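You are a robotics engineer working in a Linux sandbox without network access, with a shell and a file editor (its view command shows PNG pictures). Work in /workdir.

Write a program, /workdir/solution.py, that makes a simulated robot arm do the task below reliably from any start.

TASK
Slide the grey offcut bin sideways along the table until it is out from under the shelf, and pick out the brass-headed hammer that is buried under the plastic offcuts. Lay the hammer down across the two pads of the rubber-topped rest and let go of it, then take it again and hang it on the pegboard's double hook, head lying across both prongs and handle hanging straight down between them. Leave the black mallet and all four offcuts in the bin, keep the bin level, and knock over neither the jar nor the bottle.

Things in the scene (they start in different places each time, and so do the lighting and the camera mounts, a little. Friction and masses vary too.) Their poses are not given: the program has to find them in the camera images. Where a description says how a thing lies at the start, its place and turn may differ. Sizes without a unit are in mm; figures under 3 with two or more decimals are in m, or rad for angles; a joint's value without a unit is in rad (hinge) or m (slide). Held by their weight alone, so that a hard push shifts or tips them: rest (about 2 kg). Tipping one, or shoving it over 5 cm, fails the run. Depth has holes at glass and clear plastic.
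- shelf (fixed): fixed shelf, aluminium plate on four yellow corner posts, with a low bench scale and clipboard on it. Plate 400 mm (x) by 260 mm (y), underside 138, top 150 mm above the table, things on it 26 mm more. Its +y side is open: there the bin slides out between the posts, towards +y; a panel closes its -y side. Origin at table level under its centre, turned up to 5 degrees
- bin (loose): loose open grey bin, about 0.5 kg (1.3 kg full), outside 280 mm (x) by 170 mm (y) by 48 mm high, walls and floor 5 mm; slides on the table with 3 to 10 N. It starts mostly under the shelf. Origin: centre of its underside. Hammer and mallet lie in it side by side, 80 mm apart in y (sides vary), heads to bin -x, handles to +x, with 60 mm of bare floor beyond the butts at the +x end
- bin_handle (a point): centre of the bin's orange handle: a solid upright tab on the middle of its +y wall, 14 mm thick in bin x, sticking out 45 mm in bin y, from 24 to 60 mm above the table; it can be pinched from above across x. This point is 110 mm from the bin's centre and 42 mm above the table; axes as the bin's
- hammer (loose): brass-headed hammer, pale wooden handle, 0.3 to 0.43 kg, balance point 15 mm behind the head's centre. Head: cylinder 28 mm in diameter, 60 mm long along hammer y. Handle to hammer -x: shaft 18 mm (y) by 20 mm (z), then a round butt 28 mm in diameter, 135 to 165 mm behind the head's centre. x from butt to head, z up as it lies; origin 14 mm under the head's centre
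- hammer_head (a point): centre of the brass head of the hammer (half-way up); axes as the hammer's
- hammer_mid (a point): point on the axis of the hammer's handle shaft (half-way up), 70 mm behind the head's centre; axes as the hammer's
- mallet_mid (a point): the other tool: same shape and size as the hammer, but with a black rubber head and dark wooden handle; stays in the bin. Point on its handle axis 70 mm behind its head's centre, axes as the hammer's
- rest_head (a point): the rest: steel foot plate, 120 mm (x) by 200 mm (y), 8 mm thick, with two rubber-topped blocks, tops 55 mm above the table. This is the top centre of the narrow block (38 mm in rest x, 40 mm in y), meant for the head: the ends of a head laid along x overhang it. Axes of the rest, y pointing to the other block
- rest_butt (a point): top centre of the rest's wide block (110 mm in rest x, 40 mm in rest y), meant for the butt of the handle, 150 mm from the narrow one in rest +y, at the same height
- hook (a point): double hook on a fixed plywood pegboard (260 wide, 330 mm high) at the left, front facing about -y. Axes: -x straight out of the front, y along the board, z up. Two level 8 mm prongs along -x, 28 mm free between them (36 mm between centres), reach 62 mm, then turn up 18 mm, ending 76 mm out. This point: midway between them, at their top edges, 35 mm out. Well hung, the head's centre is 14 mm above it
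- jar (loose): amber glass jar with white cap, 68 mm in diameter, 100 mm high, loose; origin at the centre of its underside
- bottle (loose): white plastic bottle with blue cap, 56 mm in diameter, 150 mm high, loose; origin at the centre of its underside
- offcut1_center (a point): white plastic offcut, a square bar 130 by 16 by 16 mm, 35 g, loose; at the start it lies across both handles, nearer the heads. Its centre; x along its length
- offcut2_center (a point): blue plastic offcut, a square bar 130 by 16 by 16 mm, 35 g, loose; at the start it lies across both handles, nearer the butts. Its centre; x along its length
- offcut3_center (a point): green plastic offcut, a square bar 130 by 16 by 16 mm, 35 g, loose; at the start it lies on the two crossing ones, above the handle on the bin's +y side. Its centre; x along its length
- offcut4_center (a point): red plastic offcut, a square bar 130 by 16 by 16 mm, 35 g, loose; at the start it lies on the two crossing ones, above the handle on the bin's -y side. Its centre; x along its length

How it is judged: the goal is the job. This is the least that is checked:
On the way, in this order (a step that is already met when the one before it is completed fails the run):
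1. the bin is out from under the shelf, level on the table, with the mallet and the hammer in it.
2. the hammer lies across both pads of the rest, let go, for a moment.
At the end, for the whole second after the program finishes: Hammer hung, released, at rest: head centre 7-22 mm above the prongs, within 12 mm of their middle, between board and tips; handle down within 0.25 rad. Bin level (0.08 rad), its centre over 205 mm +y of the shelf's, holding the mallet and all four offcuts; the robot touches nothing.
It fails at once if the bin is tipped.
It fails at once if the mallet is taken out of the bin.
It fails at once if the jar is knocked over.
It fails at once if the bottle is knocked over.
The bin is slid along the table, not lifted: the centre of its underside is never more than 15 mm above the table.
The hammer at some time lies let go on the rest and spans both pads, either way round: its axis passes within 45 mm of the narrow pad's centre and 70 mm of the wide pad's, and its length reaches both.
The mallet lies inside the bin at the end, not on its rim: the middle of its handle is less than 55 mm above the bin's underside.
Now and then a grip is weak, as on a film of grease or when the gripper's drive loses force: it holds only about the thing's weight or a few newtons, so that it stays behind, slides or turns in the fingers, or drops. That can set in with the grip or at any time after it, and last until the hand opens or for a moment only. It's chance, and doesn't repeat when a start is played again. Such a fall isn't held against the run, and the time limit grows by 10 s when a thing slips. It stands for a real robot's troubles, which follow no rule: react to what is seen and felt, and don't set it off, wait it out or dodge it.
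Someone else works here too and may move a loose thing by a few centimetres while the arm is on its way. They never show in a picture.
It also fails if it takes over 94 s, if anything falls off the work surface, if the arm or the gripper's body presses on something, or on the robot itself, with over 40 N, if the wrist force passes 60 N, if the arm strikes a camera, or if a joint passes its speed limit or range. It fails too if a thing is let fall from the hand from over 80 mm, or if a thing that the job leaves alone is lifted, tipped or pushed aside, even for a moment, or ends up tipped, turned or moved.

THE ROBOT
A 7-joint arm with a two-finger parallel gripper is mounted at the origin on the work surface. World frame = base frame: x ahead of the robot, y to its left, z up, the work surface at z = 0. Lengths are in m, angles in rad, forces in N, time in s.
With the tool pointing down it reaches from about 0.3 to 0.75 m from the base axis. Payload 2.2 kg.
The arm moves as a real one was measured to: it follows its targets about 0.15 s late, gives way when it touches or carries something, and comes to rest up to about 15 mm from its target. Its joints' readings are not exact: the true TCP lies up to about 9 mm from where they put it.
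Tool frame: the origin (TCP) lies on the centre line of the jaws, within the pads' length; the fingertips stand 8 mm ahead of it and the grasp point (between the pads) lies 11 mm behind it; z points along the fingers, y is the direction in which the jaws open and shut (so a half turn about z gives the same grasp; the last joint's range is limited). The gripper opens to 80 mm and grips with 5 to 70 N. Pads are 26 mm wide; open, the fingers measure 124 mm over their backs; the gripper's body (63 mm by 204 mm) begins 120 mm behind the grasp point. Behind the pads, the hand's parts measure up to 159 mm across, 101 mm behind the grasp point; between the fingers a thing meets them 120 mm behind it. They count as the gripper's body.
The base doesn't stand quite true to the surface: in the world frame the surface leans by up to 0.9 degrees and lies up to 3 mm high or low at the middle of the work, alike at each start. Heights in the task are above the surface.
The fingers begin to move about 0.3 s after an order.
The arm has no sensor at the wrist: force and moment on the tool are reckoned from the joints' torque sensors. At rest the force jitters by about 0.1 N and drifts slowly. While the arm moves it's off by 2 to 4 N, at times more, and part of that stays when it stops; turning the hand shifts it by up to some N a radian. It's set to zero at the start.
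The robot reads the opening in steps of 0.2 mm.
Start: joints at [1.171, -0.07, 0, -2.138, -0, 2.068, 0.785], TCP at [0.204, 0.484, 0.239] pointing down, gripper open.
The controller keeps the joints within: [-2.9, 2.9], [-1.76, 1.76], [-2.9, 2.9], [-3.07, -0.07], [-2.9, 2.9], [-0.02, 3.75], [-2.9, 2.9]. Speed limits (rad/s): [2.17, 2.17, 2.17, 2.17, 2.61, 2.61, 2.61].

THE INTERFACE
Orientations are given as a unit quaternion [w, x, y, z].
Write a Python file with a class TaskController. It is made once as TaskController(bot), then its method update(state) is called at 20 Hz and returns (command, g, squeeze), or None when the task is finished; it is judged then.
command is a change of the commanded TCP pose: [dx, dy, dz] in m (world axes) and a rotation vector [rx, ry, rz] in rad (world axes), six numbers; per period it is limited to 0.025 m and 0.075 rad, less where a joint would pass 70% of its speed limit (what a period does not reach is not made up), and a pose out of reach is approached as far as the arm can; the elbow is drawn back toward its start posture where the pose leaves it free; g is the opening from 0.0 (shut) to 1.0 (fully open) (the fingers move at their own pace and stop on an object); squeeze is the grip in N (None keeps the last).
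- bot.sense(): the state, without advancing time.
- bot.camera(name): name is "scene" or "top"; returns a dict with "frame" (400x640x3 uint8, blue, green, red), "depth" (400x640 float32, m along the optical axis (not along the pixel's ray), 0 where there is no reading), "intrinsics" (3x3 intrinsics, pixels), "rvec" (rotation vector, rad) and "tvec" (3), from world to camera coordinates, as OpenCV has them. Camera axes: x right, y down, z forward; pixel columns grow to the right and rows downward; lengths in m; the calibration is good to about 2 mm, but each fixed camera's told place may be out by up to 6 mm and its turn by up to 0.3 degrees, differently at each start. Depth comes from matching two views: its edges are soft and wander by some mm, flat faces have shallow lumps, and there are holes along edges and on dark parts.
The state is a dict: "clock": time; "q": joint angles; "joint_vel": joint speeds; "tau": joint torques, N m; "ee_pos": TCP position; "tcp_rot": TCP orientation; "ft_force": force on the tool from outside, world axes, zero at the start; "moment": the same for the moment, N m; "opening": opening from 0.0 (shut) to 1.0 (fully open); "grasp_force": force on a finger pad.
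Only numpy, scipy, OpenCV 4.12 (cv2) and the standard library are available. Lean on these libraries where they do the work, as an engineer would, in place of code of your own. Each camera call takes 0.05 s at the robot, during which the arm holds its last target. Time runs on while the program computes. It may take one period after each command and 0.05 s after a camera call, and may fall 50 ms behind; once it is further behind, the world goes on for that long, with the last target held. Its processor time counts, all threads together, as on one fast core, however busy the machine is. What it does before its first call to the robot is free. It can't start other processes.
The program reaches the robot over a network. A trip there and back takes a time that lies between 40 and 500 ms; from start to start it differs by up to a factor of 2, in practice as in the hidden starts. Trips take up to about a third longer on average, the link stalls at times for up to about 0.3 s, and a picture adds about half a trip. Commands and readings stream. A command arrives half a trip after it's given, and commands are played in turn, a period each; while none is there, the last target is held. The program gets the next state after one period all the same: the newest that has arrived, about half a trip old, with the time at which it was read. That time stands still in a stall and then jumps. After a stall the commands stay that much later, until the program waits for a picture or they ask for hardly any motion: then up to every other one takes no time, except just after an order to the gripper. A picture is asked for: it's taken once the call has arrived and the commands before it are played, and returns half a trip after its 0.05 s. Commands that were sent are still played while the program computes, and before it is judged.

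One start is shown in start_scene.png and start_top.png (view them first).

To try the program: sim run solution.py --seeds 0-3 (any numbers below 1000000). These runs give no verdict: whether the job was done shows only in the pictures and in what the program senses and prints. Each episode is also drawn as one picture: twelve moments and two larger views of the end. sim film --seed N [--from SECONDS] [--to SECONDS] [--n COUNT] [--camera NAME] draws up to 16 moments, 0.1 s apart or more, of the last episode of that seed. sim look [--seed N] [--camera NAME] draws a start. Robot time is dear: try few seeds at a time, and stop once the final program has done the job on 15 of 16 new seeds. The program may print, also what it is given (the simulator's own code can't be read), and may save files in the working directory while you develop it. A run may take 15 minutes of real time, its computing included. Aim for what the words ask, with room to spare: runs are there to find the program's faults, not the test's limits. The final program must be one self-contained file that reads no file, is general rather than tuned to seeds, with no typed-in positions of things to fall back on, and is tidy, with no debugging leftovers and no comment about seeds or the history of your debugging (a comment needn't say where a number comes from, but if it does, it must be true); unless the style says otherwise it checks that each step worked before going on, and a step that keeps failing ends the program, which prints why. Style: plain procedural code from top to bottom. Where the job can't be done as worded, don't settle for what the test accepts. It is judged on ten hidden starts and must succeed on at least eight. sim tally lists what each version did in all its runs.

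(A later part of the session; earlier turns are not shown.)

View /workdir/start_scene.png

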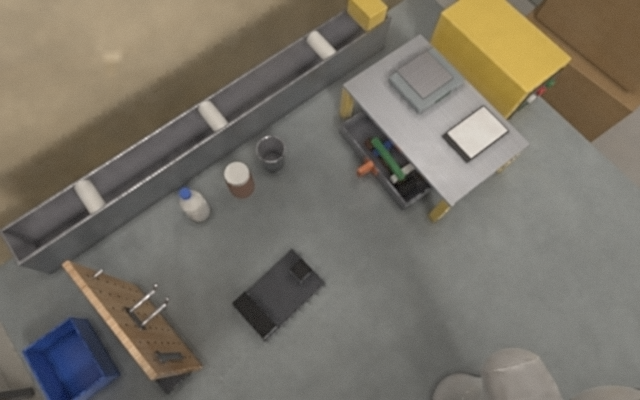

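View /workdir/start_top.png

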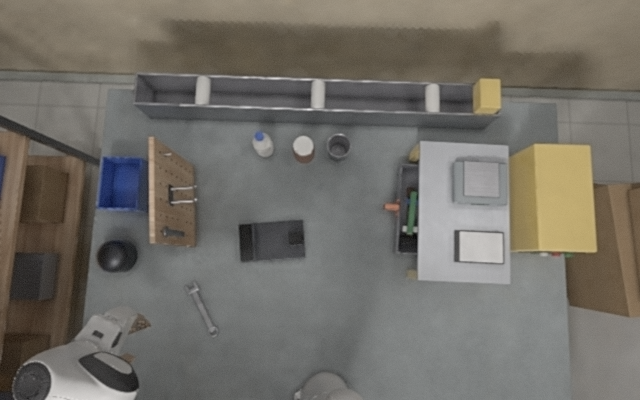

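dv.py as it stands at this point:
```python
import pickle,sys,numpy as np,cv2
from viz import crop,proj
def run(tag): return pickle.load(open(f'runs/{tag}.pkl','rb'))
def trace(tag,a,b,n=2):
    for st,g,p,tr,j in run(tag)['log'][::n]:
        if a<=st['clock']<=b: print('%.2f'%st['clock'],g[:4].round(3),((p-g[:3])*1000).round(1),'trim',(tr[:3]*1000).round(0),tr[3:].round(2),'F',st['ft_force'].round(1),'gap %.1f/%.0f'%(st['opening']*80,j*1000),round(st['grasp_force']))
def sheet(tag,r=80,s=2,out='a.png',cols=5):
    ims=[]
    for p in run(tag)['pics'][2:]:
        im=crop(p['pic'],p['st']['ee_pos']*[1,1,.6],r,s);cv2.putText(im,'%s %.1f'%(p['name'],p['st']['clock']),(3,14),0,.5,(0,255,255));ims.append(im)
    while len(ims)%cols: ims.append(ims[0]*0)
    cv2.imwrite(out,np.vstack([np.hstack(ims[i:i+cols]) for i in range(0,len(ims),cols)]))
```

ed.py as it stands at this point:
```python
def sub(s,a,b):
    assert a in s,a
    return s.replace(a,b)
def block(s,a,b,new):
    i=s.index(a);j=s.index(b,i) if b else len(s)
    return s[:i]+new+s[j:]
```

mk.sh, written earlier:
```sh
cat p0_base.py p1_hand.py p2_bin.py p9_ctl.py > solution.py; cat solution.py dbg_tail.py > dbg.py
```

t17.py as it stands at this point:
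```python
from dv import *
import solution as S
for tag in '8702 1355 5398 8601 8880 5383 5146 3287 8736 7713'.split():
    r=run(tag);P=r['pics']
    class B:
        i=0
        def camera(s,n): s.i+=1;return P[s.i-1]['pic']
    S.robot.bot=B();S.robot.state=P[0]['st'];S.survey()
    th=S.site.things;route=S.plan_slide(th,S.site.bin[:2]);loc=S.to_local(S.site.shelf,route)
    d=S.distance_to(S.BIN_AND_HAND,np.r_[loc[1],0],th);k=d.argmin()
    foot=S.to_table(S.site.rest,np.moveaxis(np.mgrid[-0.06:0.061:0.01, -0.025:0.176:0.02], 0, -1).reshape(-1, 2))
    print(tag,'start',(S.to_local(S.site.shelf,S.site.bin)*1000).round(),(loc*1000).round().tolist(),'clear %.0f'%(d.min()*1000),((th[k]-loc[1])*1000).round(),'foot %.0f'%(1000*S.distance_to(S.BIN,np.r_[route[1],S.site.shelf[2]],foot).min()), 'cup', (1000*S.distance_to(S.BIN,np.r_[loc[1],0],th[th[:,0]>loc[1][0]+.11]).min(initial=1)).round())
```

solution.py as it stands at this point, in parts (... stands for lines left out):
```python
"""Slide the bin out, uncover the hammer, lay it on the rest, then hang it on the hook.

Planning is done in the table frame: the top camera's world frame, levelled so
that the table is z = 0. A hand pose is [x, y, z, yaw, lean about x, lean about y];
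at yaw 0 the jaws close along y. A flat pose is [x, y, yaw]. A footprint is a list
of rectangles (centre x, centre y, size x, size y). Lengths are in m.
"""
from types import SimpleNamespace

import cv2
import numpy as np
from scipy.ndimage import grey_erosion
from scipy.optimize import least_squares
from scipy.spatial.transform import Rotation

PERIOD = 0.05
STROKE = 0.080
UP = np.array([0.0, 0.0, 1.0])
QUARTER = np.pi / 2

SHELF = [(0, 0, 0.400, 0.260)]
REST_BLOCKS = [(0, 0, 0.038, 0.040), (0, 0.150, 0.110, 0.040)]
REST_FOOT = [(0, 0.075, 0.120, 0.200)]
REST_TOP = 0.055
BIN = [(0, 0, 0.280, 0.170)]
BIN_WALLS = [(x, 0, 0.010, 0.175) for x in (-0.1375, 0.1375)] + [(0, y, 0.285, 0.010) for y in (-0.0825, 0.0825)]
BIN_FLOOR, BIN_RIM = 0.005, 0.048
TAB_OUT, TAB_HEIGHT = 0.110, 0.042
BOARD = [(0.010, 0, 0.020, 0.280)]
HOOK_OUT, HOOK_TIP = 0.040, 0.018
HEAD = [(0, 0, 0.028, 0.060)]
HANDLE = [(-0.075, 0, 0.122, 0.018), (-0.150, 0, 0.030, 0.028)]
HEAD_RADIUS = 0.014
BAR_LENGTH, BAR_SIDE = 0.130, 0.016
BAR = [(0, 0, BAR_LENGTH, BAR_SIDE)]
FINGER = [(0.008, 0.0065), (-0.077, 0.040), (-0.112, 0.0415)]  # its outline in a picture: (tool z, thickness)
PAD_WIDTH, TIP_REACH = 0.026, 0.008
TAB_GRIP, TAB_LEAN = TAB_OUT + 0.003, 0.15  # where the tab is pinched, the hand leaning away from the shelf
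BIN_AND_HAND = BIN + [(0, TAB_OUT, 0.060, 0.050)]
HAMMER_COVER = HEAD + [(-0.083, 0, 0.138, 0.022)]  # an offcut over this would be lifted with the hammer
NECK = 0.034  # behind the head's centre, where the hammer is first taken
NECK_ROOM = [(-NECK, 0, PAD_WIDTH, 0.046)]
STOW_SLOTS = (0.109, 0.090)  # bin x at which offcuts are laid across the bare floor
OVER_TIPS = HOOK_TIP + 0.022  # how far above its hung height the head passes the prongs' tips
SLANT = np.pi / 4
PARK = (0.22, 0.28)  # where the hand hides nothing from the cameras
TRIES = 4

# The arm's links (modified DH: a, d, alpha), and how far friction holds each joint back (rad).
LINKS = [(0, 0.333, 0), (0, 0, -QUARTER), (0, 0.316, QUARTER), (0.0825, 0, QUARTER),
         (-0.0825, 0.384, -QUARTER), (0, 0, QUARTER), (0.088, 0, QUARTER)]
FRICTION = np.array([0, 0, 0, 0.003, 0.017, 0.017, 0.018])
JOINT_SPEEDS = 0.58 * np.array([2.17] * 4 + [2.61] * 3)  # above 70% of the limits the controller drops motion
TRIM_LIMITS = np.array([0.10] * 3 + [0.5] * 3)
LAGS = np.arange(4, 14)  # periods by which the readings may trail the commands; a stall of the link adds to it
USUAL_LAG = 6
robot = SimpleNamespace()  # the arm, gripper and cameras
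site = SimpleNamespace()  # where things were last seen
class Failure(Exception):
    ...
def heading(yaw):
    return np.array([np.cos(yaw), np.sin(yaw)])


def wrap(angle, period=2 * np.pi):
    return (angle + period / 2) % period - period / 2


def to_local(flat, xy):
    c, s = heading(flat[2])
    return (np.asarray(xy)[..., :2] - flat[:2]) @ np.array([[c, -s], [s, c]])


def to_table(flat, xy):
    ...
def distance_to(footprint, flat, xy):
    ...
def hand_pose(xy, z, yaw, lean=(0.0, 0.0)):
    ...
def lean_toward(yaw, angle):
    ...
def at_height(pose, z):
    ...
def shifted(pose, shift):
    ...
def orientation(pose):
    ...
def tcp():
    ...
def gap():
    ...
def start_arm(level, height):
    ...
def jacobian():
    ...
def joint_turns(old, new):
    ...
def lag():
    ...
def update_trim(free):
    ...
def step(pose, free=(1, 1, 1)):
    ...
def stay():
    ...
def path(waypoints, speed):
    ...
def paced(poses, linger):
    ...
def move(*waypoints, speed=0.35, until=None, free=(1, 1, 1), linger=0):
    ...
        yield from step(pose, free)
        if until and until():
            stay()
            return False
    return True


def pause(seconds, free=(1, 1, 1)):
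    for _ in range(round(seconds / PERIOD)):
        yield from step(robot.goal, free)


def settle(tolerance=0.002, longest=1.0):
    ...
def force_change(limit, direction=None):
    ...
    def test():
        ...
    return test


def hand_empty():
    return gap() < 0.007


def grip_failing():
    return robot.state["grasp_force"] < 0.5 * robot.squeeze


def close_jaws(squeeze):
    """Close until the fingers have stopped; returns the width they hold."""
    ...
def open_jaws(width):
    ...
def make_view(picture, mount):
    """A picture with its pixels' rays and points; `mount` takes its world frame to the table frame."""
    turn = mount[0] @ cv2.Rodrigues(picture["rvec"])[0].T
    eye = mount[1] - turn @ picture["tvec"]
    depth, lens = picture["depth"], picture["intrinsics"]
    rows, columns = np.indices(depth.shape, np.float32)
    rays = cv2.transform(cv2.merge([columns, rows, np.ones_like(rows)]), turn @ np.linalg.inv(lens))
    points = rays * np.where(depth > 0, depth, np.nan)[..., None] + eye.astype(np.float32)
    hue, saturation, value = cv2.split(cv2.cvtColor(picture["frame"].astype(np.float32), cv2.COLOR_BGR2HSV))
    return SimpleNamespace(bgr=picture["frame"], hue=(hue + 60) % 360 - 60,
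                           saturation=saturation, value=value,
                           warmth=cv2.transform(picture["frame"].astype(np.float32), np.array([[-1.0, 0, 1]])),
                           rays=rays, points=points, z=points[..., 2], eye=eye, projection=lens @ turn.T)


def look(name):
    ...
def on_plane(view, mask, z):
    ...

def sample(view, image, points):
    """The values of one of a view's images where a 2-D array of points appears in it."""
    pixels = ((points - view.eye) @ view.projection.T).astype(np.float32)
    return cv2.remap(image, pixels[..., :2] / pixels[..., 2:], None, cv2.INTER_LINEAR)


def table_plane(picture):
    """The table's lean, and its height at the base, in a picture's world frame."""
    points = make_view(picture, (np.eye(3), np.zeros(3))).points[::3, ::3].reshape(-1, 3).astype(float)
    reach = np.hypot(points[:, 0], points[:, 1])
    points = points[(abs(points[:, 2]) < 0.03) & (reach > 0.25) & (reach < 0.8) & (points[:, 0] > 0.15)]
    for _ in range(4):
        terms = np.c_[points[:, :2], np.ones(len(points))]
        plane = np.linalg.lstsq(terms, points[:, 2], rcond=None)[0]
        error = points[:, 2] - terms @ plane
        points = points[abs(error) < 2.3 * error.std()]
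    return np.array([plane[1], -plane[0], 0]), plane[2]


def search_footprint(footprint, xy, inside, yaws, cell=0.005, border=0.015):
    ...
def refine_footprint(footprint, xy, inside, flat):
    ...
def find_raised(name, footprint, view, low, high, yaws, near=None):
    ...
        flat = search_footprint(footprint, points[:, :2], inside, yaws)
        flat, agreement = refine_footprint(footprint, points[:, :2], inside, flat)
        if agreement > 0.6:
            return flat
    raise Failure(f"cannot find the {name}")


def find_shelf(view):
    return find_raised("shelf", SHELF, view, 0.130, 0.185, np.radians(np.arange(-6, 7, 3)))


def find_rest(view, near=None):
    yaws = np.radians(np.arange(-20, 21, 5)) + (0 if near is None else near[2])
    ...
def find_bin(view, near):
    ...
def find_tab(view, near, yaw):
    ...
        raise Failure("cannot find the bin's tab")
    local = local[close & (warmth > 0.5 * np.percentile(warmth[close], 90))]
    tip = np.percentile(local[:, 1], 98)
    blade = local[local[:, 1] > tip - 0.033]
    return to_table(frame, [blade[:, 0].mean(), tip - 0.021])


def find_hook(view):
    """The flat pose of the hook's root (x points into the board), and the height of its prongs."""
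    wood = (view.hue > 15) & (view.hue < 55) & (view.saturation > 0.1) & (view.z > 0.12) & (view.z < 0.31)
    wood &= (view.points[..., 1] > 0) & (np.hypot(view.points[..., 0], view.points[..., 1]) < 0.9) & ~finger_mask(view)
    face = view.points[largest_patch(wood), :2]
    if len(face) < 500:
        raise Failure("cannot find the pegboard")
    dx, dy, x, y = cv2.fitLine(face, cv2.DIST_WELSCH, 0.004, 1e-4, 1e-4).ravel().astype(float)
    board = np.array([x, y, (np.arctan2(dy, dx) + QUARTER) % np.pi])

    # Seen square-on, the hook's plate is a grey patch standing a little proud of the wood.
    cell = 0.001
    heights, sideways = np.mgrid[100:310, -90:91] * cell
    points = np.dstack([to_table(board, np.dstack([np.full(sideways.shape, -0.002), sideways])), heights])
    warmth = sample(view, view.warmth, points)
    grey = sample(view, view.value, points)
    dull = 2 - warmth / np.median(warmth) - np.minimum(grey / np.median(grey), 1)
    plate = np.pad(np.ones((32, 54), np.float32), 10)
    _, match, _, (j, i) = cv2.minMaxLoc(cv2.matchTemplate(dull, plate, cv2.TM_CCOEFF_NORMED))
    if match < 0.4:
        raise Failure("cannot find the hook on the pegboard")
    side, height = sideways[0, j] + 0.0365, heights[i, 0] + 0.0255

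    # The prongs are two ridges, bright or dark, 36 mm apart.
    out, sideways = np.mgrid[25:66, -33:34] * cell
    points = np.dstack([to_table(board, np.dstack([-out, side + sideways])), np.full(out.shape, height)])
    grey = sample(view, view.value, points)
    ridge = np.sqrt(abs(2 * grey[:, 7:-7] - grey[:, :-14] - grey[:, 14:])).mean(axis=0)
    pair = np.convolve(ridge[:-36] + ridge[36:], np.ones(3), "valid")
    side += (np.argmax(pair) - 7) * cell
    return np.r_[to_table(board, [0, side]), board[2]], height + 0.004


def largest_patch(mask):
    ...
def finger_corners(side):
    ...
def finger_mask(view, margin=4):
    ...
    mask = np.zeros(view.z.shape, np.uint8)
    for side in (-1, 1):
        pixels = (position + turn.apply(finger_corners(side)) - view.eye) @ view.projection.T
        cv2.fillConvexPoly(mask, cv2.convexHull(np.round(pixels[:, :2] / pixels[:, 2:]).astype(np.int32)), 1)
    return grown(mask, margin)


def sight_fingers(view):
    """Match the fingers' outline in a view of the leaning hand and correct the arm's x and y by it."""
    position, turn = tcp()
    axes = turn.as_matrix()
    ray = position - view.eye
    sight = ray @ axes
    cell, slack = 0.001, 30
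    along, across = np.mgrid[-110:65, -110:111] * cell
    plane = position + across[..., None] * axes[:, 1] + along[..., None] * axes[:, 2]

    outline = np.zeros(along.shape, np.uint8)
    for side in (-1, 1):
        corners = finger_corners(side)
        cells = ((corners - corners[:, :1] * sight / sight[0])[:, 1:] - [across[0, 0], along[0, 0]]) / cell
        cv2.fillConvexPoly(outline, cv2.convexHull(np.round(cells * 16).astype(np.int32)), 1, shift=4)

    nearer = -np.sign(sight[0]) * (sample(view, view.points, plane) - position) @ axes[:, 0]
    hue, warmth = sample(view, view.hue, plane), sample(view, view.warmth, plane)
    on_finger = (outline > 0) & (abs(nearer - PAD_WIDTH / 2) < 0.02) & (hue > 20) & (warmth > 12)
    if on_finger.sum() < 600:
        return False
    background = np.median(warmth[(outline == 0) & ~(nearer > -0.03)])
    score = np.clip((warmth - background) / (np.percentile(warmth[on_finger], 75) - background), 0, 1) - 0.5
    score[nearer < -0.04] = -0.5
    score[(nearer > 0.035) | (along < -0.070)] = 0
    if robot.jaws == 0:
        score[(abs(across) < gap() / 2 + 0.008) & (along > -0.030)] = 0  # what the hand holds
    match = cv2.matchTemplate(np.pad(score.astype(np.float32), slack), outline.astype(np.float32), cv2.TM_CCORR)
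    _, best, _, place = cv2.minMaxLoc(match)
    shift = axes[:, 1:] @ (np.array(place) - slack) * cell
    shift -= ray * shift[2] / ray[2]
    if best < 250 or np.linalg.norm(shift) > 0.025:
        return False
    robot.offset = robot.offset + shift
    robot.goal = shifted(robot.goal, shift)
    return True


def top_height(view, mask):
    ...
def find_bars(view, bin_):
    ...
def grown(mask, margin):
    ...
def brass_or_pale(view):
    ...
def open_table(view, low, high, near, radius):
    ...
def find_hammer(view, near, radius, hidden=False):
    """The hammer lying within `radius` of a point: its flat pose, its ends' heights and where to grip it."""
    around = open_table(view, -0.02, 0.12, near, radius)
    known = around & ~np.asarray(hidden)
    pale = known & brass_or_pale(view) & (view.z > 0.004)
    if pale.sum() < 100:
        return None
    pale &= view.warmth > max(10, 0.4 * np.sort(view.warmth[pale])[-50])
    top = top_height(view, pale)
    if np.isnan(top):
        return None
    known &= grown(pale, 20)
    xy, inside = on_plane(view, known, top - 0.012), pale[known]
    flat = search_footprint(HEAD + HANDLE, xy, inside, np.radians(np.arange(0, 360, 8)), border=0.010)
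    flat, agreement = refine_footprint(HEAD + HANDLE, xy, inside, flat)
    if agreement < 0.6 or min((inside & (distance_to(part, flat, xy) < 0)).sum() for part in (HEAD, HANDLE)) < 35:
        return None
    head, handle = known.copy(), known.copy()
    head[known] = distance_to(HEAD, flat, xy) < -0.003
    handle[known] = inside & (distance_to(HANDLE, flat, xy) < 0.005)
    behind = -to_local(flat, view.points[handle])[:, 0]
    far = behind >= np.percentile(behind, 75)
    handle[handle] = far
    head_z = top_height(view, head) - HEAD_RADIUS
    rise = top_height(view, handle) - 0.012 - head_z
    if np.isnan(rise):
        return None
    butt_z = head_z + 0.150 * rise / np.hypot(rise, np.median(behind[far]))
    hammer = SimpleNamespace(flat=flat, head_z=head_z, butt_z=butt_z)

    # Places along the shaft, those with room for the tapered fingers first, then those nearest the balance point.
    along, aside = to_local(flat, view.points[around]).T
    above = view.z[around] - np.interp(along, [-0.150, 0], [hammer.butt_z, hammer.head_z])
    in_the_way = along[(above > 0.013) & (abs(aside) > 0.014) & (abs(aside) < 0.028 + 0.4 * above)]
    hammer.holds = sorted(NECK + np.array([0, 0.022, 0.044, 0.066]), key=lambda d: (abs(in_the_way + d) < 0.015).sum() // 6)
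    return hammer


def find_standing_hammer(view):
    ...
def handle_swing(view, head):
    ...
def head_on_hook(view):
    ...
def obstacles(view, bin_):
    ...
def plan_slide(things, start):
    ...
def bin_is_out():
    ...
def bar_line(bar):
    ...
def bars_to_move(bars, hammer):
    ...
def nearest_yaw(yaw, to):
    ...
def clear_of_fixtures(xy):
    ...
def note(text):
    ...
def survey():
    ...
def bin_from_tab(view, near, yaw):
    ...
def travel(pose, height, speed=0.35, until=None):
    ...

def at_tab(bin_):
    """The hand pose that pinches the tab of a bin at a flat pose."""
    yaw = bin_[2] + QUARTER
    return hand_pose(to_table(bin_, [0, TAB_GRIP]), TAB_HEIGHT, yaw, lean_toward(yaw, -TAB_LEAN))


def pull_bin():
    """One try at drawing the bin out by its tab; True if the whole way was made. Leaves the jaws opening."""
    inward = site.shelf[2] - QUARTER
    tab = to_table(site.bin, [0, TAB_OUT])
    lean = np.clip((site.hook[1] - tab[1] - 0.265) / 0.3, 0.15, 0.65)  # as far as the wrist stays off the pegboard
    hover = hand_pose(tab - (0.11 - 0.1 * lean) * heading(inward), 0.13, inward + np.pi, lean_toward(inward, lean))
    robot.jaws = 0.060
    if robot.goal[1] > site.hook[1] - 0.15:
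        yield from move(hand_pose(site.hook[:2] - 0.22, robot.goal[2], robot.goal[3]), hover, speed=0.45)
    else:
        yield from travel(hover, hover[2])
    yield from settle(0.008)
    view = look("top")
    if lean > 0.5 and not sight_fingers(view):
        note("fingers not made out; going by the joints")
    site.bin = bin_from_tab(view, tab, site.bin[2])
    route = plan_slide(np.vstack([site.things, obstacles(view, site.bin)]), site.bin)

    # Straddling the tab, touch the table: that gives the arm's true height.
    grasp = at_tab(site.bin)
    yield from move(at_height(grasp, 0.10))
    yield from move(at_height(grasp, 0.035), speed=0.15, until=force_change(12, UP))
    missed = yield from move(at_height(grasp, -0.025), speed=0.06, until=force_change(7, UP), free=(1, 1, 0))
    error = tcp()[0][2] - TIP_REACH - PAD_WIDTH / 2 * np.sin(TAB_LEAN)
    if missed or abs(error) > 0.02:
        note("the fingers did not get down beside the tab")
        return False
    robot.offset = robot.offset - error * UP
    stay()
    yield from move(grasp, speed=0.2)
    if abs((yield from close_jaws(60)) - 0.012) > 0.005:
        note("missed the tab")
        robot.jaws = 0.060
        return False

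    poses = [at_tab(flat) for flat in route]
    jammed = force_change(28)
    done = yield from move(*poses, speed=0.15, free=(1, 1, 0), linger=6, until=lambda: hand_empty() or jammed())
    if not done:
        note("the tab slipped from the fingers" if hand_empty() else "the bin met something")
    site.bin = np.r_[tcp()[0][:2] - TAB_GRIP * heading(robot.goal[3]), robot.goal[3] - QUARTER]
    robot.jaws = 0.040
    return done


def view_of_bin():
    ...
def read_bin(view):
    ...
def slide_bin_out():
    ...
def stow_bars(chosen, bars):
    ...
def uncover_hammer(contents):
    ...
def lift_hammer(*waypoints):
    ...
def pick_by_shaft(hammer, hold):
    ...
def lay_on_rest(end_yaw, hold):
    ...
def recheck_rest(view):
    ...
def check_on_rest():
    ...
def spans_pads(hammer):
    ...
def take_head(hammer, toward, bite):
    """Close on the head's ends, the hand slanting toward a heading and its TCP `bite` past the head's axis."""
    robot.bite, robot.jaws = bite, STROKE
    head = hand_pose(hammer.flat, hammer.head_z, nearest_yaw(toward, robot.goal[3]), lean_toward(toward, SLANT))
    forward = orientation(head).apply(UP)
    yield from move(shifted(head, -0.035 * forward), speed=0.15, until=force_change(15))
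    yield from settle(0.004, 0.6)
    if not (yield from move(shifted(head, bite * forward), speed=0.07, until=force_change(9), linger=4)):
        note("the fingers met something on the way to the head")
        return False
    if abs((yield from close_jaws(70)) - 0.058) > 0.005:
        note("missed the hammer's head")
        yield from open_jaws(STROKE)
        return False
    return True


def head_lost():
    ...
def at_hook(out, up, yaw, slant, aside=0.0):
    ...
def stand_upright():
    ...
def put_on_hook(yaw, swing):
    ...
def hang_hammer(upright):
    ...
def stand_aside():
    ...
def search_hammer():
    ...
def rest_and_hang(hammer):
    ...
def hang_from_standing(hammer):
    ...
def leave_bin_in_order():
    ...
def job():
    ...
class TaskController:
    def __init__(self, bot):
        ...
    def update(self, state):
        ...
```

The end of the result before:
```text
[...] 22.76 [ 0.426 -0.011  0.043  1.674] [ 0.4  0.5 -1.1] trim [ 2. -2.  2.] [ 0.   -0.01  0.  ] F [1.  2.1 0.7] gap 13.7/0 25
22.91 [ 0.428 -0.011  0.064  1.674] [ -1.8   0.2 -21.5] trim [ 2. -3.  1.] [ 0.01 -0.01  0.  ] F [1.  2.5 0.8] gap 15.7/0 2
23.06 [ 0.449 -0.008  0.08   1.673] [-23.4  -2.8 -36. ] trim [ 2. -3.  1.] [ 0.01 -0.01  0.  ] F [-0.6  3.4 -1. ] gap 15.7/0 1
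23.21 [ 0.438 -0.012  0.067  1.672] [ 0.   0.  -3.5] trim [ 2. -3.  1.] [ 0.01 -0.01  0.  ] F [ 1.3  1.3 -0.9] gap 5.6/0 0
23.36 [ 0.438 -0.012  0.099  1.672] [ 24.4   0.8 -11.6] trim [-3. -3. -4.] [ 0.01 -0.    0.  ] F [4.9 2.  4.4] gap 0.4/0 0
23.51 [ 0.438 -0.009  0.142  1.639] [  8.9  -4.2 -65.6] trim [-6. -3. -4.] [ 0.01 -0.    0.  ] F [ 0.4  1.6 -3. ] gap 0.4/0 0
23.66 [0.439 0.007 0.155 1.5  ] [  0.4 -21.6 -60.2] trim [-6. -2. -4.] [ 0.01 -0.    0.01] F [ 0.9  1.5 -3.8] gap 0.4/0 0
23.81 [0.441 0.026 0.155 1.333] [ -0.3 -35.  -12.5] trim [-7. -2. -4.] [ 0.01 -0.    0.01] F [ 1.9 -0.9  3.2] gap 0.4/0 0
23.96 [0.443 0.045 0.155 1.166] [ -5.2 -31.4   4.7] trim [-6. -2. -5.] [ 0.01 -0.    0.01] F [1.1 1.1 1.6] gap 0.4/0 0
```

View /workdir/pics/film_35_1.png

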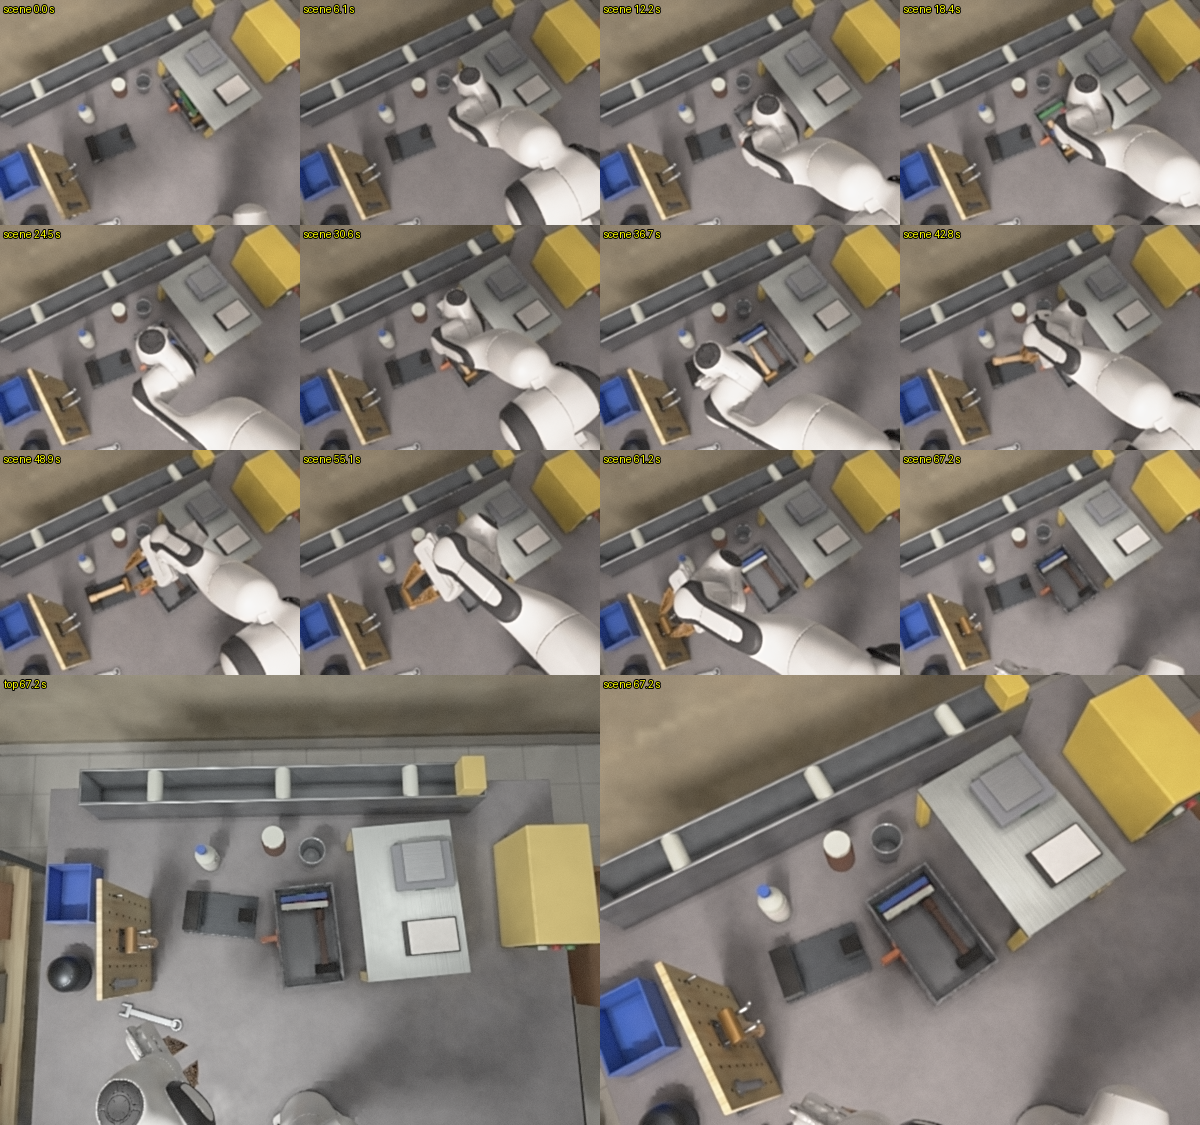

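```bash
cd /workdir && cat > swing_tail.py <<'E'

_lb=leave_bin_in_order
def leave_bin_in_order():
    yield from _lb()
    for i in range(14):
        look("scene"); yield from pause(0.05)
E
cat dbg.py swing_tail.py > sw.py; sim run sw.py --seeds 10,11 2>&1 | grep -v "find_rest\|offcut moved\|find_bin"
```

```text
seed 10: ran (64.81 s, 0.95 s of it while the program computed)
  peaks (forces smoothed over 0.04 s; joint_speed as a share of its limit): {'wrist_N': 13.36, 'joint_speed': 0.74}
  printed:
          [find_hook] (array([0.487 , 0.4126, 1.6754]), np.float64(0.2265))
          [sight_fingers] (True, array([-0.0062,  0.0035,  0.0047]))
          [find_bars] red(-16 -45 0.09 z56) green(-23 35 -0.05 z59) blue(23 -8 1.59 z42) white(-63 -6 1.55 z45)
          [find_hammer] None
      9.8 s  the bin is out
          [find_bars] blue(89 3 1.58 z34) white(117 1 1.57 z33)
          [find_hammer] (array([ 0.4426, -0.0246,  3.0889]), 0.017, 0.0174, array([0.034, 0.056, 0.078, 0.1  ]))
          [release] z 0.0698 hook-rel [-0.2472  0.0217] -0.1567 F [-4.7953 -2.0416  8.0065]
          [sight_fingers] (True, array([-0.0081,  0.0028,  0.0067]))
          [find_hammer] (array([0.4843, 0.1273, 4.6496]), 0.0676, 0.0677, array([0.034, 0.056, 0.078, 0.1  ]))
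     43.7 s  the hammer lies on the rest
          [handle_swing] 0.0
          [sight_fingers] (True, array([-0.0093,  0.0034,  0.0067]))
          [release] z 0.2376 hook-rel [-0.0395 -0.0011] 0.0111 F [ 0.6348 -0.8364  0.5354]
     56.9 s  the hammer hangs on the hook
          [find_bars] blue(88 3 1.59 z34) white(116 0 1.58 z33)
          [find_hammer] None
     63.3 s  done
    tag 3136 end 63.1833
seed 11: ran (70.06 s, 0.79 s of it while the program computed)
  peaks (forces smoothed over 0.04 s; joint_speed as a share of its limit): {'wrist_N': 17.44, 'joint_speed': 0.74}
  printed:
          [find_hook] (array([0.4339, 0.4628, 1.4338]), np.float64(0.2255))
          [sight_fingers] (True, array([-0.0116,  0.0029,  0.0115]))
          [find_bars] red(-29 -41 -0.10 z58) green(-21 36 0.09 z56) blue(16 -1 1.54 z43) white(-66 2 1.61 z43)
          [find_hammer] (array([ 0.4019, -0.0602,  3.0858]), 0.0219, 0.0136, array([0.078, 0.056, 0.034, 0.1  ]))
      9.3 s  the bin is out
     12.8 s  lost the red offcut
          [find_bars] red(-25 -40 -0.06 z58) green(-21 37 0.09 z56) blue(16 0 1.54 z43) white(-66 4 1.60 z42)
          [find_hammer] (array([ 0.4021, -0.0585,  3.0708]), 0.0204, 0.0112, array([0.056, 0.078, 0.1  , 0.034]))
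          [find_bars] blue(120 2 1.60 z33) white(92 3 1.58 z32)
          [find_hammer] (array([ 0.4037, -0.0563,  3.0623]), 0.0154, 0.0165, array([0.034, 0.056, 0.1  , 0.078]))
          [release] z 0.0709 hook-rel [-0.27   -0.0746] -0.1546 F [-1.1197 -1.3658  3.2337]
          [sight_fingers] (True, array([-0.0081,  0.0055,  0.0056]))
          [find_hammer] (array([0.4716, 0.1512, 4.7549]), 0.0674, 0.068, array([0.034, 0.056, 0.078, 0.1  ]))
     47.3 s  the hammer lies on the rest
          [handle_swing] 0.0
          [sight_fingers] (True, array([-0.009 ,  0.0026,  0.0056]))
          [release] z 0.2372 hook-rel [-0.031  -0.0019] 0.0117 F [-0.7531 -0.6475 -0.5545]
     61.8 s  the hammer hangs on the hook
          [find_bars] blue(120 2 1.60 z35) white(92 2 1.59 z33)
          [find_hammer] None
     68.7 s  done
    tag 1644 end 68.4917
seed 10 drawn, picture: /workdir/pics/film_37_10.png
seed 11 drawn, picture: /workdir/pics/film_37_11.png
2 run
```

```bash
cd /workdir && cat > t20.py <<'E'
from dv import *
rows=[]
for tag,h in (('3136',[.487,.375,.16]),('1644',[.43,.425,.16])):
    P=run(tag)['pics'][-15:]
    ims=[crop(p['pic'],np.array(h),40,3) for p in P]
    print(tag,[round(p['st']['clock'],2) for p in P])
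    m=np.median(ims,axis=0)
    rows.append(np.hstack(ims[::2][:7]));rows.append(np.hstack([np.clip(128+4*(i-m),0,255).astype(np.uint8) for i in ims[::2][:7]]))
cv2.imwrite('a.png',np.vstack(rows))
E
python t20.py
```

View /workdir/a.png

```text
3136 [58.39, 58.64, 58.83, 59.07, 59.26, 59.45, 59.64, 59.83, 60.02, 60.22, 60.41, 60.61, 60.8, 60.99, 63.18]
1644 [63.4, 63.69, 63.9, 64.11, 64.33, 64.54, 64.76, 64.97, 65.19, 65.41, 65.62, 65.84, 66.06, 66.28, 68.49]
```

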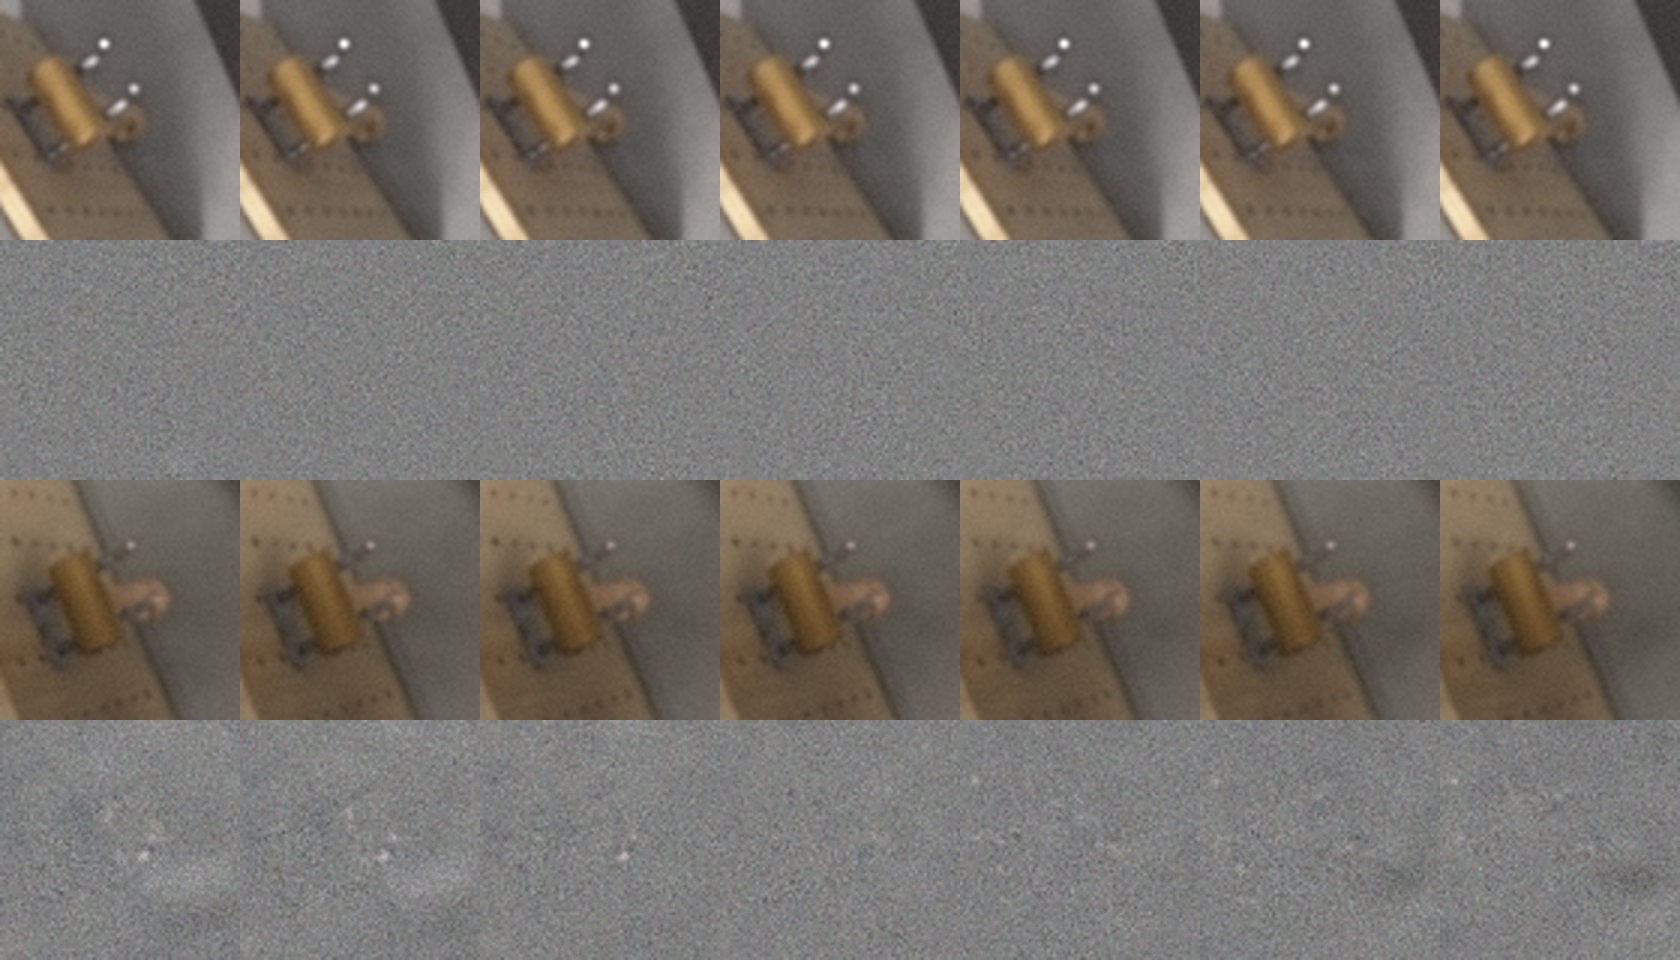

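```bash
cd /workdir && awk 'length>120{print FILENAME":"FNR": "length": "$0}' p0_base.py p1_hand.py p2_bin.py; python - <<'E'
import ast,re
src=open('solution.py').read();t=ast.parse(src)
names=[]
for n in t.body:
    if isinstance(n,ast.FunctionDef): names.append(n.name)
    if isinstance(n,ast.Assign): names+= [x.id for tt in n.targets for x in ast.walk(tt) if isinstance(x,ast.Name)]
print([n for n in names if len(re.findall(r'\b'+n+r'\b',src))<2])
for f in ast.walk(t):
    if isinstance(f,ast.FunctionDef):
        st={x.id for x in ast.walk(f) if isinstance(x,ast.Name) and isinstance(x.ctx,ast.Store)}|{a.arg for a in f.args.args}
        ld={x.id for x in ast.walk(f) if isinstance(x,ast.Name) and isinstance(x.ctx,ast.Load)}
        if st-ld-{'_'}: print(f.name,st-ld)
print(sorted(set(re.findall(r'robot\.\w+',src))),sorted(set(re.findall(r'site\.\w+',src))))
E
grep -n "^def " solution.py | awk '{print $2}' | cut -d'(' -f1 | xargs
```

```text
p1_hand.py:211: 124:     hammer.holds = sorted(NECK + np.array([0, 0.022, 0.044, 0.066]), key=lambda d: (abs(in_the_way + d) < 0.015).sum() // 6)
p2_bin.py:88: 122:         on_top = any(distance_to(BAR, other.flat, line).min() < 0.002 and bar.top > other.top + 0.007 for other in chosen)
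p2_bin.py:338: 130:     if not (yield from move(at_height(place, hover[2] - 0.02), at_height(place, place[2] + 0.025), speed=0.15, until=hand_empty)):
p2_bin.py:369: 126:     hover = hand_pose(to_table(site.rest, [0, -0.045]), 0.125, nearest_yaw(toward, robot.goal[3]), lean_toward(toward, SLANT))
p2_bin.py:408: 127:     head = hand_pose(to_table(site.hook, [-out, aside]), site.hook_z + HEAD_RADIUS + up, yaw, lean_toward(site.hook[2], slant))
p2_bin.py:419: 127:     if not (yield from move(raised, halfway, at_hook(0.20, OVER_TIPS, flipped, SLANT), speed=0.22, until=head_lost, linger=4)):
['REST_FOOT']
['robot.bite', 'robot.bot', 'robot.drag', 'robot.goal', 'robot.jaws', 'robot.level', 'robot.misfit', 'robot.mounts', 'robot.offset', 'robot.read_at', 'robot.sent', 'robot.squeeze', 'robot.state', 'robot.trail', 'robot.trim'] ['site.bad_holds', 'site.bin', 'site.hook', 'site.hook_z', 'site.rest', 'site.rested', 'site.shelf', 'site.things']
heading wrap to_local to_table distance_to hand_pose lean_toward at_height shifted orientation tcp gap start_arm jacobian joint_turns lag update_trim step stay path paced move pause settle force_change hand_empty grip_failing close_jaws open_jaws make_view look on_plane sample table_plane search_footprint refine_footprint find_raised find_shelf find_rest find_bin find_tab find_hook largest_patch finger_corners finger_mask sight_fingers top_height find_bars grown brass_or_pale open_table find_hammer find_standing_hammer handle_swing head_on_hook obstacles plan_slide bin_is_out bar_line bars_to_move nearest_yaw clear_of_fixtures note survey bin_from_tab travel at_tab pull_bin view_of_bin read_bin slide_bin_out stow_bars uncover_hammer lift_hammer pick_by_shaft lay_on_rest recheck_rest check_on_rest spans_pads take_head head_lost at_hook stand_upright put_on_hook hang_hammer stand_aside search_hammer rest_and_hang hang_from_standing leave_bin_in_order job
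```

```bash
cd /workdir && python - <<'E'
from dv import *
import glob
for f in sorted(glob.glob('runs/*.pkl')):
    L=run(f[5:9])['log']
    g=[l[0]['opening']*80 for l in L if l[0]['grasp_force']>65 and l[0]['opening']>.5]
    s=[l[0]['opening']*80 for l in L if l[0]['grasp_force']>65 and l[0]['opening']<.5]
    print(f,np.round([g[0],min(g),max(g)],1) if g else None,np.round([min(s),max(s)],1))
E
```

```text
runs/1355.pkl [54.7 54.1 54.7] [13.7 13.7]
runs/1644.pkl [55.9 55.9 55.9] [13.7 13.9]
runs/3136.pkl [57.  53.9 57. ] [15.3 15.3]
runs/3287.pkl [57.2 55.7 57.2] [15.3 15.3]
runs/5146.pkl [57. 57. 57.] [15.5 15.7]
runs/5383.pkl [55.9 55.9 55.9] [13.5 13.7]
runs/5398.pkl [56.8 56.8 57.2] [15.5 17.7]
runs/7713.pkl [55.9 55.9 55.9] [13.7 13.7]
runs/8601.pkl [55.9 55.9 55.9] [13.7 13.9]
runs/8702.pkl [55.9 55.9 55.9] [13.3 13.9]
runs/8736.pkl [57.2 57.2 57.2] [15.3 15.7]
runs/8880.pkl [55.9 55.9 55.9] [13.7 14.3]
```

```bash
cd /workdir && python -c "
from dv import *
trace('3136',46,56,4)
" | cut -c1-150 | awk '{print $1,$2,$3,$4,$5,$6,$(NF-6),$(NF-5),$(NF-4),$(NF-3),$(NF-1),$NF}'
```

```text
46.17 [0.484 0.127 0.074 1.508] [-0.4 F [-1.6 -0.4 -0.3] 57.0/0 70
46.38 [0.484 0.127 0.1 1.508] [ [ 0.8 -2. -0.2] 57.0/0 70
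46.58 [0.484 0.127 0.125 1.508] [ F [-0.4 0.3 -6.6] 57.0/0 70
46.77 [0.484 0.126 0.132 1.508] [ F [-0.4 0.8 -3.8] 57.0/0 70
46.98 [0.486 0.113 0.16 1.508] [ [ 0.4 0.1 -3.6] 57.0/0 70
47.17 [0.488 0.096 0.2 1.508] [ F [-1. 1.9 -7.3] 57.0/0 70
47.38 [0.49 0.091 0.226 1.377] [ F [-0.6 0.1 -4.5] 57.0/0 70
47.58 [0.492 0.098 0.237 1.13 ] [-0.1 -0.8 -3. ] 57.0/0 70
47.77 [0.494 0.106 0.247 0.881] [ F [-1.2 -0.1 -4.3] 57.0/0 70
47.98 [0.496 0.114 0.258 0.632] [ F [-1.6 1.1 -3.5] 57.0/0 70
48.17 [0.498 0.121 0.269 0.382] [ F [-0.6 0.3 -4.3] 53.9/0 70
48.38 [0.5 0.13 0.279 0.129] [ F [-1.3 0.1 -2.6] 53.9/0 70
48.58 [ 0.501 0.142 0.281 -0.13 F [-1.1 -0.8 -2.8] 53.9/0 70
48.77 [ 0.503 0.156 0.281 -0.39 [ 0.6 0.2 -3.4] 53.9/0 70
48.98 [ 0.504 0.17 0.281 -0.65 [ 0.2 0.1 -2.9] 53.9/0 70
49.17 [ 0.505 0.184 0.281 -0.91 [ 0.4 0.9 -1.1] 53.9/0 70
49.38 [ 0.507 0.197 0.281 -1.17 [ 1.5 -0. -3.7] 53.9/0 70
49.58 [ 0.508 0.21 0.281 -1.405] [ 2.5 0.3 -2.8] 53.9/0 70
49.77 [ 0.508 0.213 0.281 -1.466] 2. 0.8 -3. ] 53.9/0 70
49.98 [ 0.508 0.213 0.281 -1.466] [ 2.2 1.9 -4.1] 53.9/0 70
50.32 [ 0.506 0.228 0.281 -1.466] [ 1.9 0. -4.8] 53.9/0 70
50.52 [ 0.503 0.258 0.281 -1.466] [ 2.2 -0.1 -2.5] 53.9/0 70
50.72 [ 0.5 0.287 0.281 -1.466] [ 2.2 0.3 -4.6] 53.9/0 70
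50.92 [ 0.499 0.298 0.281 -1.466] [ 1.3 0.3 -3.5] 53.9/0 70
51.12 [ 0.499 0.298 0.281 -1.466] [ 0.6 1.1 -4.1] 53.9/0 70
51.46 [ 0.498 0.305 0.281 -1.466] [ 1.2 0.1 -2.6] 53.9/0 70
51.66 [ 0.498 0.307 0.281 -1.466] 1.3 -0.1 -3. ] 53.9/0 70
51.86 [ 0.498 0.307 0.281 -1.466] [ 1.4 0.6 -2.8] 53.9/0 70
52.06 [ 0.497 0.313 0.281 -1.466] [ 2.3 -0. -2.4] 53.9/0 70
52.26 [ 0.496 0.325 0.281 -1.466] [ 3. -1.1 -3.7] 53.9/0 70
52.46 [ 0.495 0.337 0.281 -1.466] [ 1.7 -1. -4.1] 53.9/0 70
52.66 [ 0.494 0.349 0.281 -1.466] [ 2.2 0.2 -3.1] 53.9/0 70
52.86 [ 0.492 0.361 0.281 -1.466] [ 1.6 -0. -3.7] 53.9/0 70
53.06 [ 0.491 0.371 0.281 -1.466] [ 1.6 -0.3 -3.7] 53.9/0 70
53.26 [ 0.491 0.372 0.281 -1.466] [ 2.3 1.1 -2.3] 53.9/0 70
53.46 [ 0.491 0.372 0.278 -1.466] [ 1.3 0.6 -2.7] 53.9/0 70
53.66 [ 0.491 0.372 0.269 -1.466] [ 1. 0.4 -2.4] 53.9/0 70
53.86 [ 0.491 0.372 0.259 -1.466] [ 1.9 0.6 -3.6] 53.9/0 70
54.06 [ 0.491 0.372 0.249 -1.466] [ 1.4 0.4 -3.3] 53.9/0 70
54.26 [ 0.491 0.372 0.239 -1.466] [ 2.5 0.8 -3.1] 53.9/0 70
54.46 [ 0.491 0.372 0.229 -1.466] [ 0.7 -0.5 -3.6] 53.9/0 70
54.66 [ 0.492 0.372 0.238 -1.466] F [-0.7 -1.9 2.7] 53.9/0 70
54.86 [ 0.492 0.372 0.238 -1.466] [ 0.4 -0.7 0.6] 53.9/80 70
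55.06 [ 0.492 0.372 0.238 -1.466] [ 0.5 -0.8 0.8] 53.9/80 70
55.26 [ 0.492 0.372 0.238 -1.466] F [0.6 0.1 1.1] 68.6/80 0
55.46 [ 0.492 0.365 0.245 -1.466] F [0.9 0. 0.6] 79.7/80 0
55.66 [ 0.494 0.351 0.259 -1.466] [ 0.4 1.3 -0.8] 79.9/80 0
55.86 [ 0.495 0.337 0.273 -1.466] F [1.7 0.4 1.3] 79.9/80 0
```

```bash
cd /workdir && cat > e22.py <<'E'
from ed import *
a,b,c=[open(f).read() for f in ('p0_base.py','p1_hand.py','p2_bin.py')]
def cut(s,name,nxt):
    i=s.index('def '+name+'(');j=s.index(nxt,i+4)
    return s[:i]+s[j:],s[i:j]
a=sub(a,"REST_FOOT = [(0, 0.075, 0.120, 0.200)]\n","")
a=sub(a,"""of rectangles (centre x, centre y, size x, size y). Lengths are in m.
""","""of rectangles (centre x, centre y, size x, size y). Lengths are in m.

Whatever moves the arm is a generator that yields one command per period; `job`, at the
end of the file, runs the steps in order.
""")
a=sub(a,"HOOK_OUT, HOOK_TIP = 0.040, 0.018\n","HOOK_OUT, HOOK_TIP = 0.040, 0.018  # how far out on the prongs the head is set; the height of their tips\n")
a=sub(a,"SLANT = np.pi / 4\n","SLANT = np.pi / 4  # of the hand holding the head: half a turn about its own axis then stands the handle upright\n")
a=sub(a,"""    return SimpleNamespace(bgr=picture["frame"], hue=(hue + 60) % 360 - 60,
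                           saturation=saturation, value=value,
""","""    return SimpleNamespace(bgr=picture["frame"], hue=(hue + 60) % 360 - 60, saturation=saturation, value=value,
""")
b,lp=cut(b,'largest_patch','def ');b,gr=cut(b,'grown','def ');b,th=cut(b,'top_height','def ')
b,fc=cut(b,'finger_corners','def ');b,fm=cut(b,'finger_mask','def ')
a=sub(a,"def table_plane(",gr+lp+th+fc+fm+"def table_plane(")
a=sub(a,"def find_shelf(","# ----------------------------------------------------------- finding things\n\ndef find_shelf(")
c,ny=cut(c,'nearest_yaw','def ');a=sub(a,"def to_local(",ny+"def to_local(")
c,bt=cut(c,'bin_from_tab','def ');b=sub(b,"def find_hook(",bt+"def find_hook(")
c,hl=cut(c,'head_lost','def ');a=sub(a,"def grip_failing(",hl.replace('0.052','0.049')+"def grip_failing(")
c,tr=cut(c,'travel','def ');a=sub(a,"def pause(",tr+"def pause(")
b=sub(b,"""    hammer.holds = sorted(NECK + np.array([0, 0.022, 0.044, 0.066]), key=lambda d: (abs(in_the_way + d) < 0.015).sum() // 6)
""","""    hammer.holds = sorted(NECK + 0.022 * np.arange(4), key=lambda d: (abs(in_the_way + d) < 0.015).sum() // 6)
""")
b=sub(b,"def sight_fingers(view):\n    \"\"\"Match the fingers' outline in a view of the leaning hand and correct the arm's x and y by it.","def sight_fingers(view):\n    \"\"\"Correct the arm's x and y by the fingers' outline in a view of the leaning hand. False if not made out.")
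b=sub(b,"    head, handle = known.copy(), known.copy()\n","\n    # The hammer's pitch, from the heights of its head and of the farthest part of its handle that is seen.\n    head, handle = known.copy(), known.copy()\n")
c=sub(c,"""        on_top = any(distance_to(BAR, other.flat, line).min() < 0.002 and bar.top > other.top + 0.007 for other in chosen)
""","""        on_top = any(distance_to(BAR, other.flat, line).min() < 0.002 and bar.top > other.top + 0.007
                     for other in chosen)
""")
c=sub(c,"""    if not (yield from move(at_height(place, hover[2] - 0.02), at_height(place, place[2] + 0.025), speed=0.15, until=hand_empty)):
""","""    way_down = at_height(place, hover[2] - 0.02), at_height(place, place[2] + 0.025)
    if not (yield from move(*way_down, speed=0.15, until=hand_empty)):
""")
c=sub(c,"0.125, nearest_yaw(toward, robot.goal[3]), lean_toward(toward, SLANT))","0.125, nearest_yaw(toward, robot.goal[3]),\n                      lean_toward(toward, SLANT))")
c=sub(c,"HEAD_RADIUS + up, yaw, lean_toward(site.hook[2], slant))","HEAD_RADIUS + up, yaw,\n                     lean_toward(site.hook[2], slant))")
c=sub(c,"""    if not (yield from move(raised, halfway, at_hook(0.20, OVER_TIPS, flipped, SLANT), speed=0.22, until=head_lost, linger=4)):
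""","""    upright = at_hook(0.20, OVER_TIPS, flipped, SLANT)
    if not (yield from move(raised, halfway, upright, speed=0.22, until=head_lost, linger=4)):
""")
c=sub(c,"close_jaws(70)) - 0.058) > 0.005","close_jaws(70)) - 0.057) > 0.006")
c=sub(c,"def pull_bin():\n    \"\"\"One try at drawing the bin out by its tab; True if the whole way was made. Leaves the jaws opening.","def pull_bin():\n    \"\"\"One try at drawing the bin out by its tab; True if the whole way was made. The jaws are left opening.")
for f,s in zip(('p0_base.py','p1_hand.py','p2_bin.py'),(a,b,c)): open(f,'w').write(s)
E
python e22.py && sh mk.sh && python -c "import solution" && awk 'length>120' solution.py; cp solution.py final_v1.py; sim run solution.py --seeds 100-103 | grep -v "offcut moved"
```

```text
seed 100: ran (63.25 s, 0.72 s of it while the program computed)
  peaks (forces smoothed over 0.04 s; joint_speed as a share of its limit): {'wrist_N': 14.28, 'joint_speed': 0.74}
  printed:
      9.4 s  the bin is out
     44.4 s  the rest has been moved
     44.4 s  the hammer lies on the rest
     58.2 s  the hammer hangs on the hook
     61.9 s  done
seed 101: ran (61.68 s, 0.99 s of it while the program computed)
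  peaks (forces smoothed over 0.04 s; joint_speed as a share of its limit): {'wrist_N': 15.22, 'joint_speed': 0.74}
  printed:
      9.9 s  the bin is out
     42.8 s  the hammer lies on the rest
     56.7 s  the hammer hangs on the hook
     60.4 s  done
seed 102: ran (4.82 s, 0.34 s of it while the program computed)
  peaks (forces smoothed over 0.04 s; joint_speed as a share of its limit): {'wrist_N': 3.7, 'joint_speed': 0.67}; upsets: ['rest was moved 26 mm at 1.8 s']
  printed:
    Stopped at 3.1 s: there is no room to slide the bin out
seed 103: ran (66.82 s, 0.72 s of it while the program computed)
  peaks (forces smoothed over 0.04 s; joint_speed as a share of its limit): {'wrist_N': 14.93, 'joint_speed': 0.74}; upsets: ['rest was moved 18 mm at 8.2 s']
  printed:
      9.4 s  the bin is out
     19.0 s  missed the green offcut
     42.2 s  the rest has been moved
     47.7 s  the hammer lies on the rest
     61.9 s  the hammer hangs on the hook
     65.5 s  done
seed 100 drawn, picture: /workdir/pics/film_41_100.png
seed 101 drawn, picture: /workdir/pics/film_41_101.png
seed 102 drawn, picture: /workdir/pics/film_41_102.png
seed 103 drawn, picture: /workdir/pics/film_41_103.png
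4 run
```

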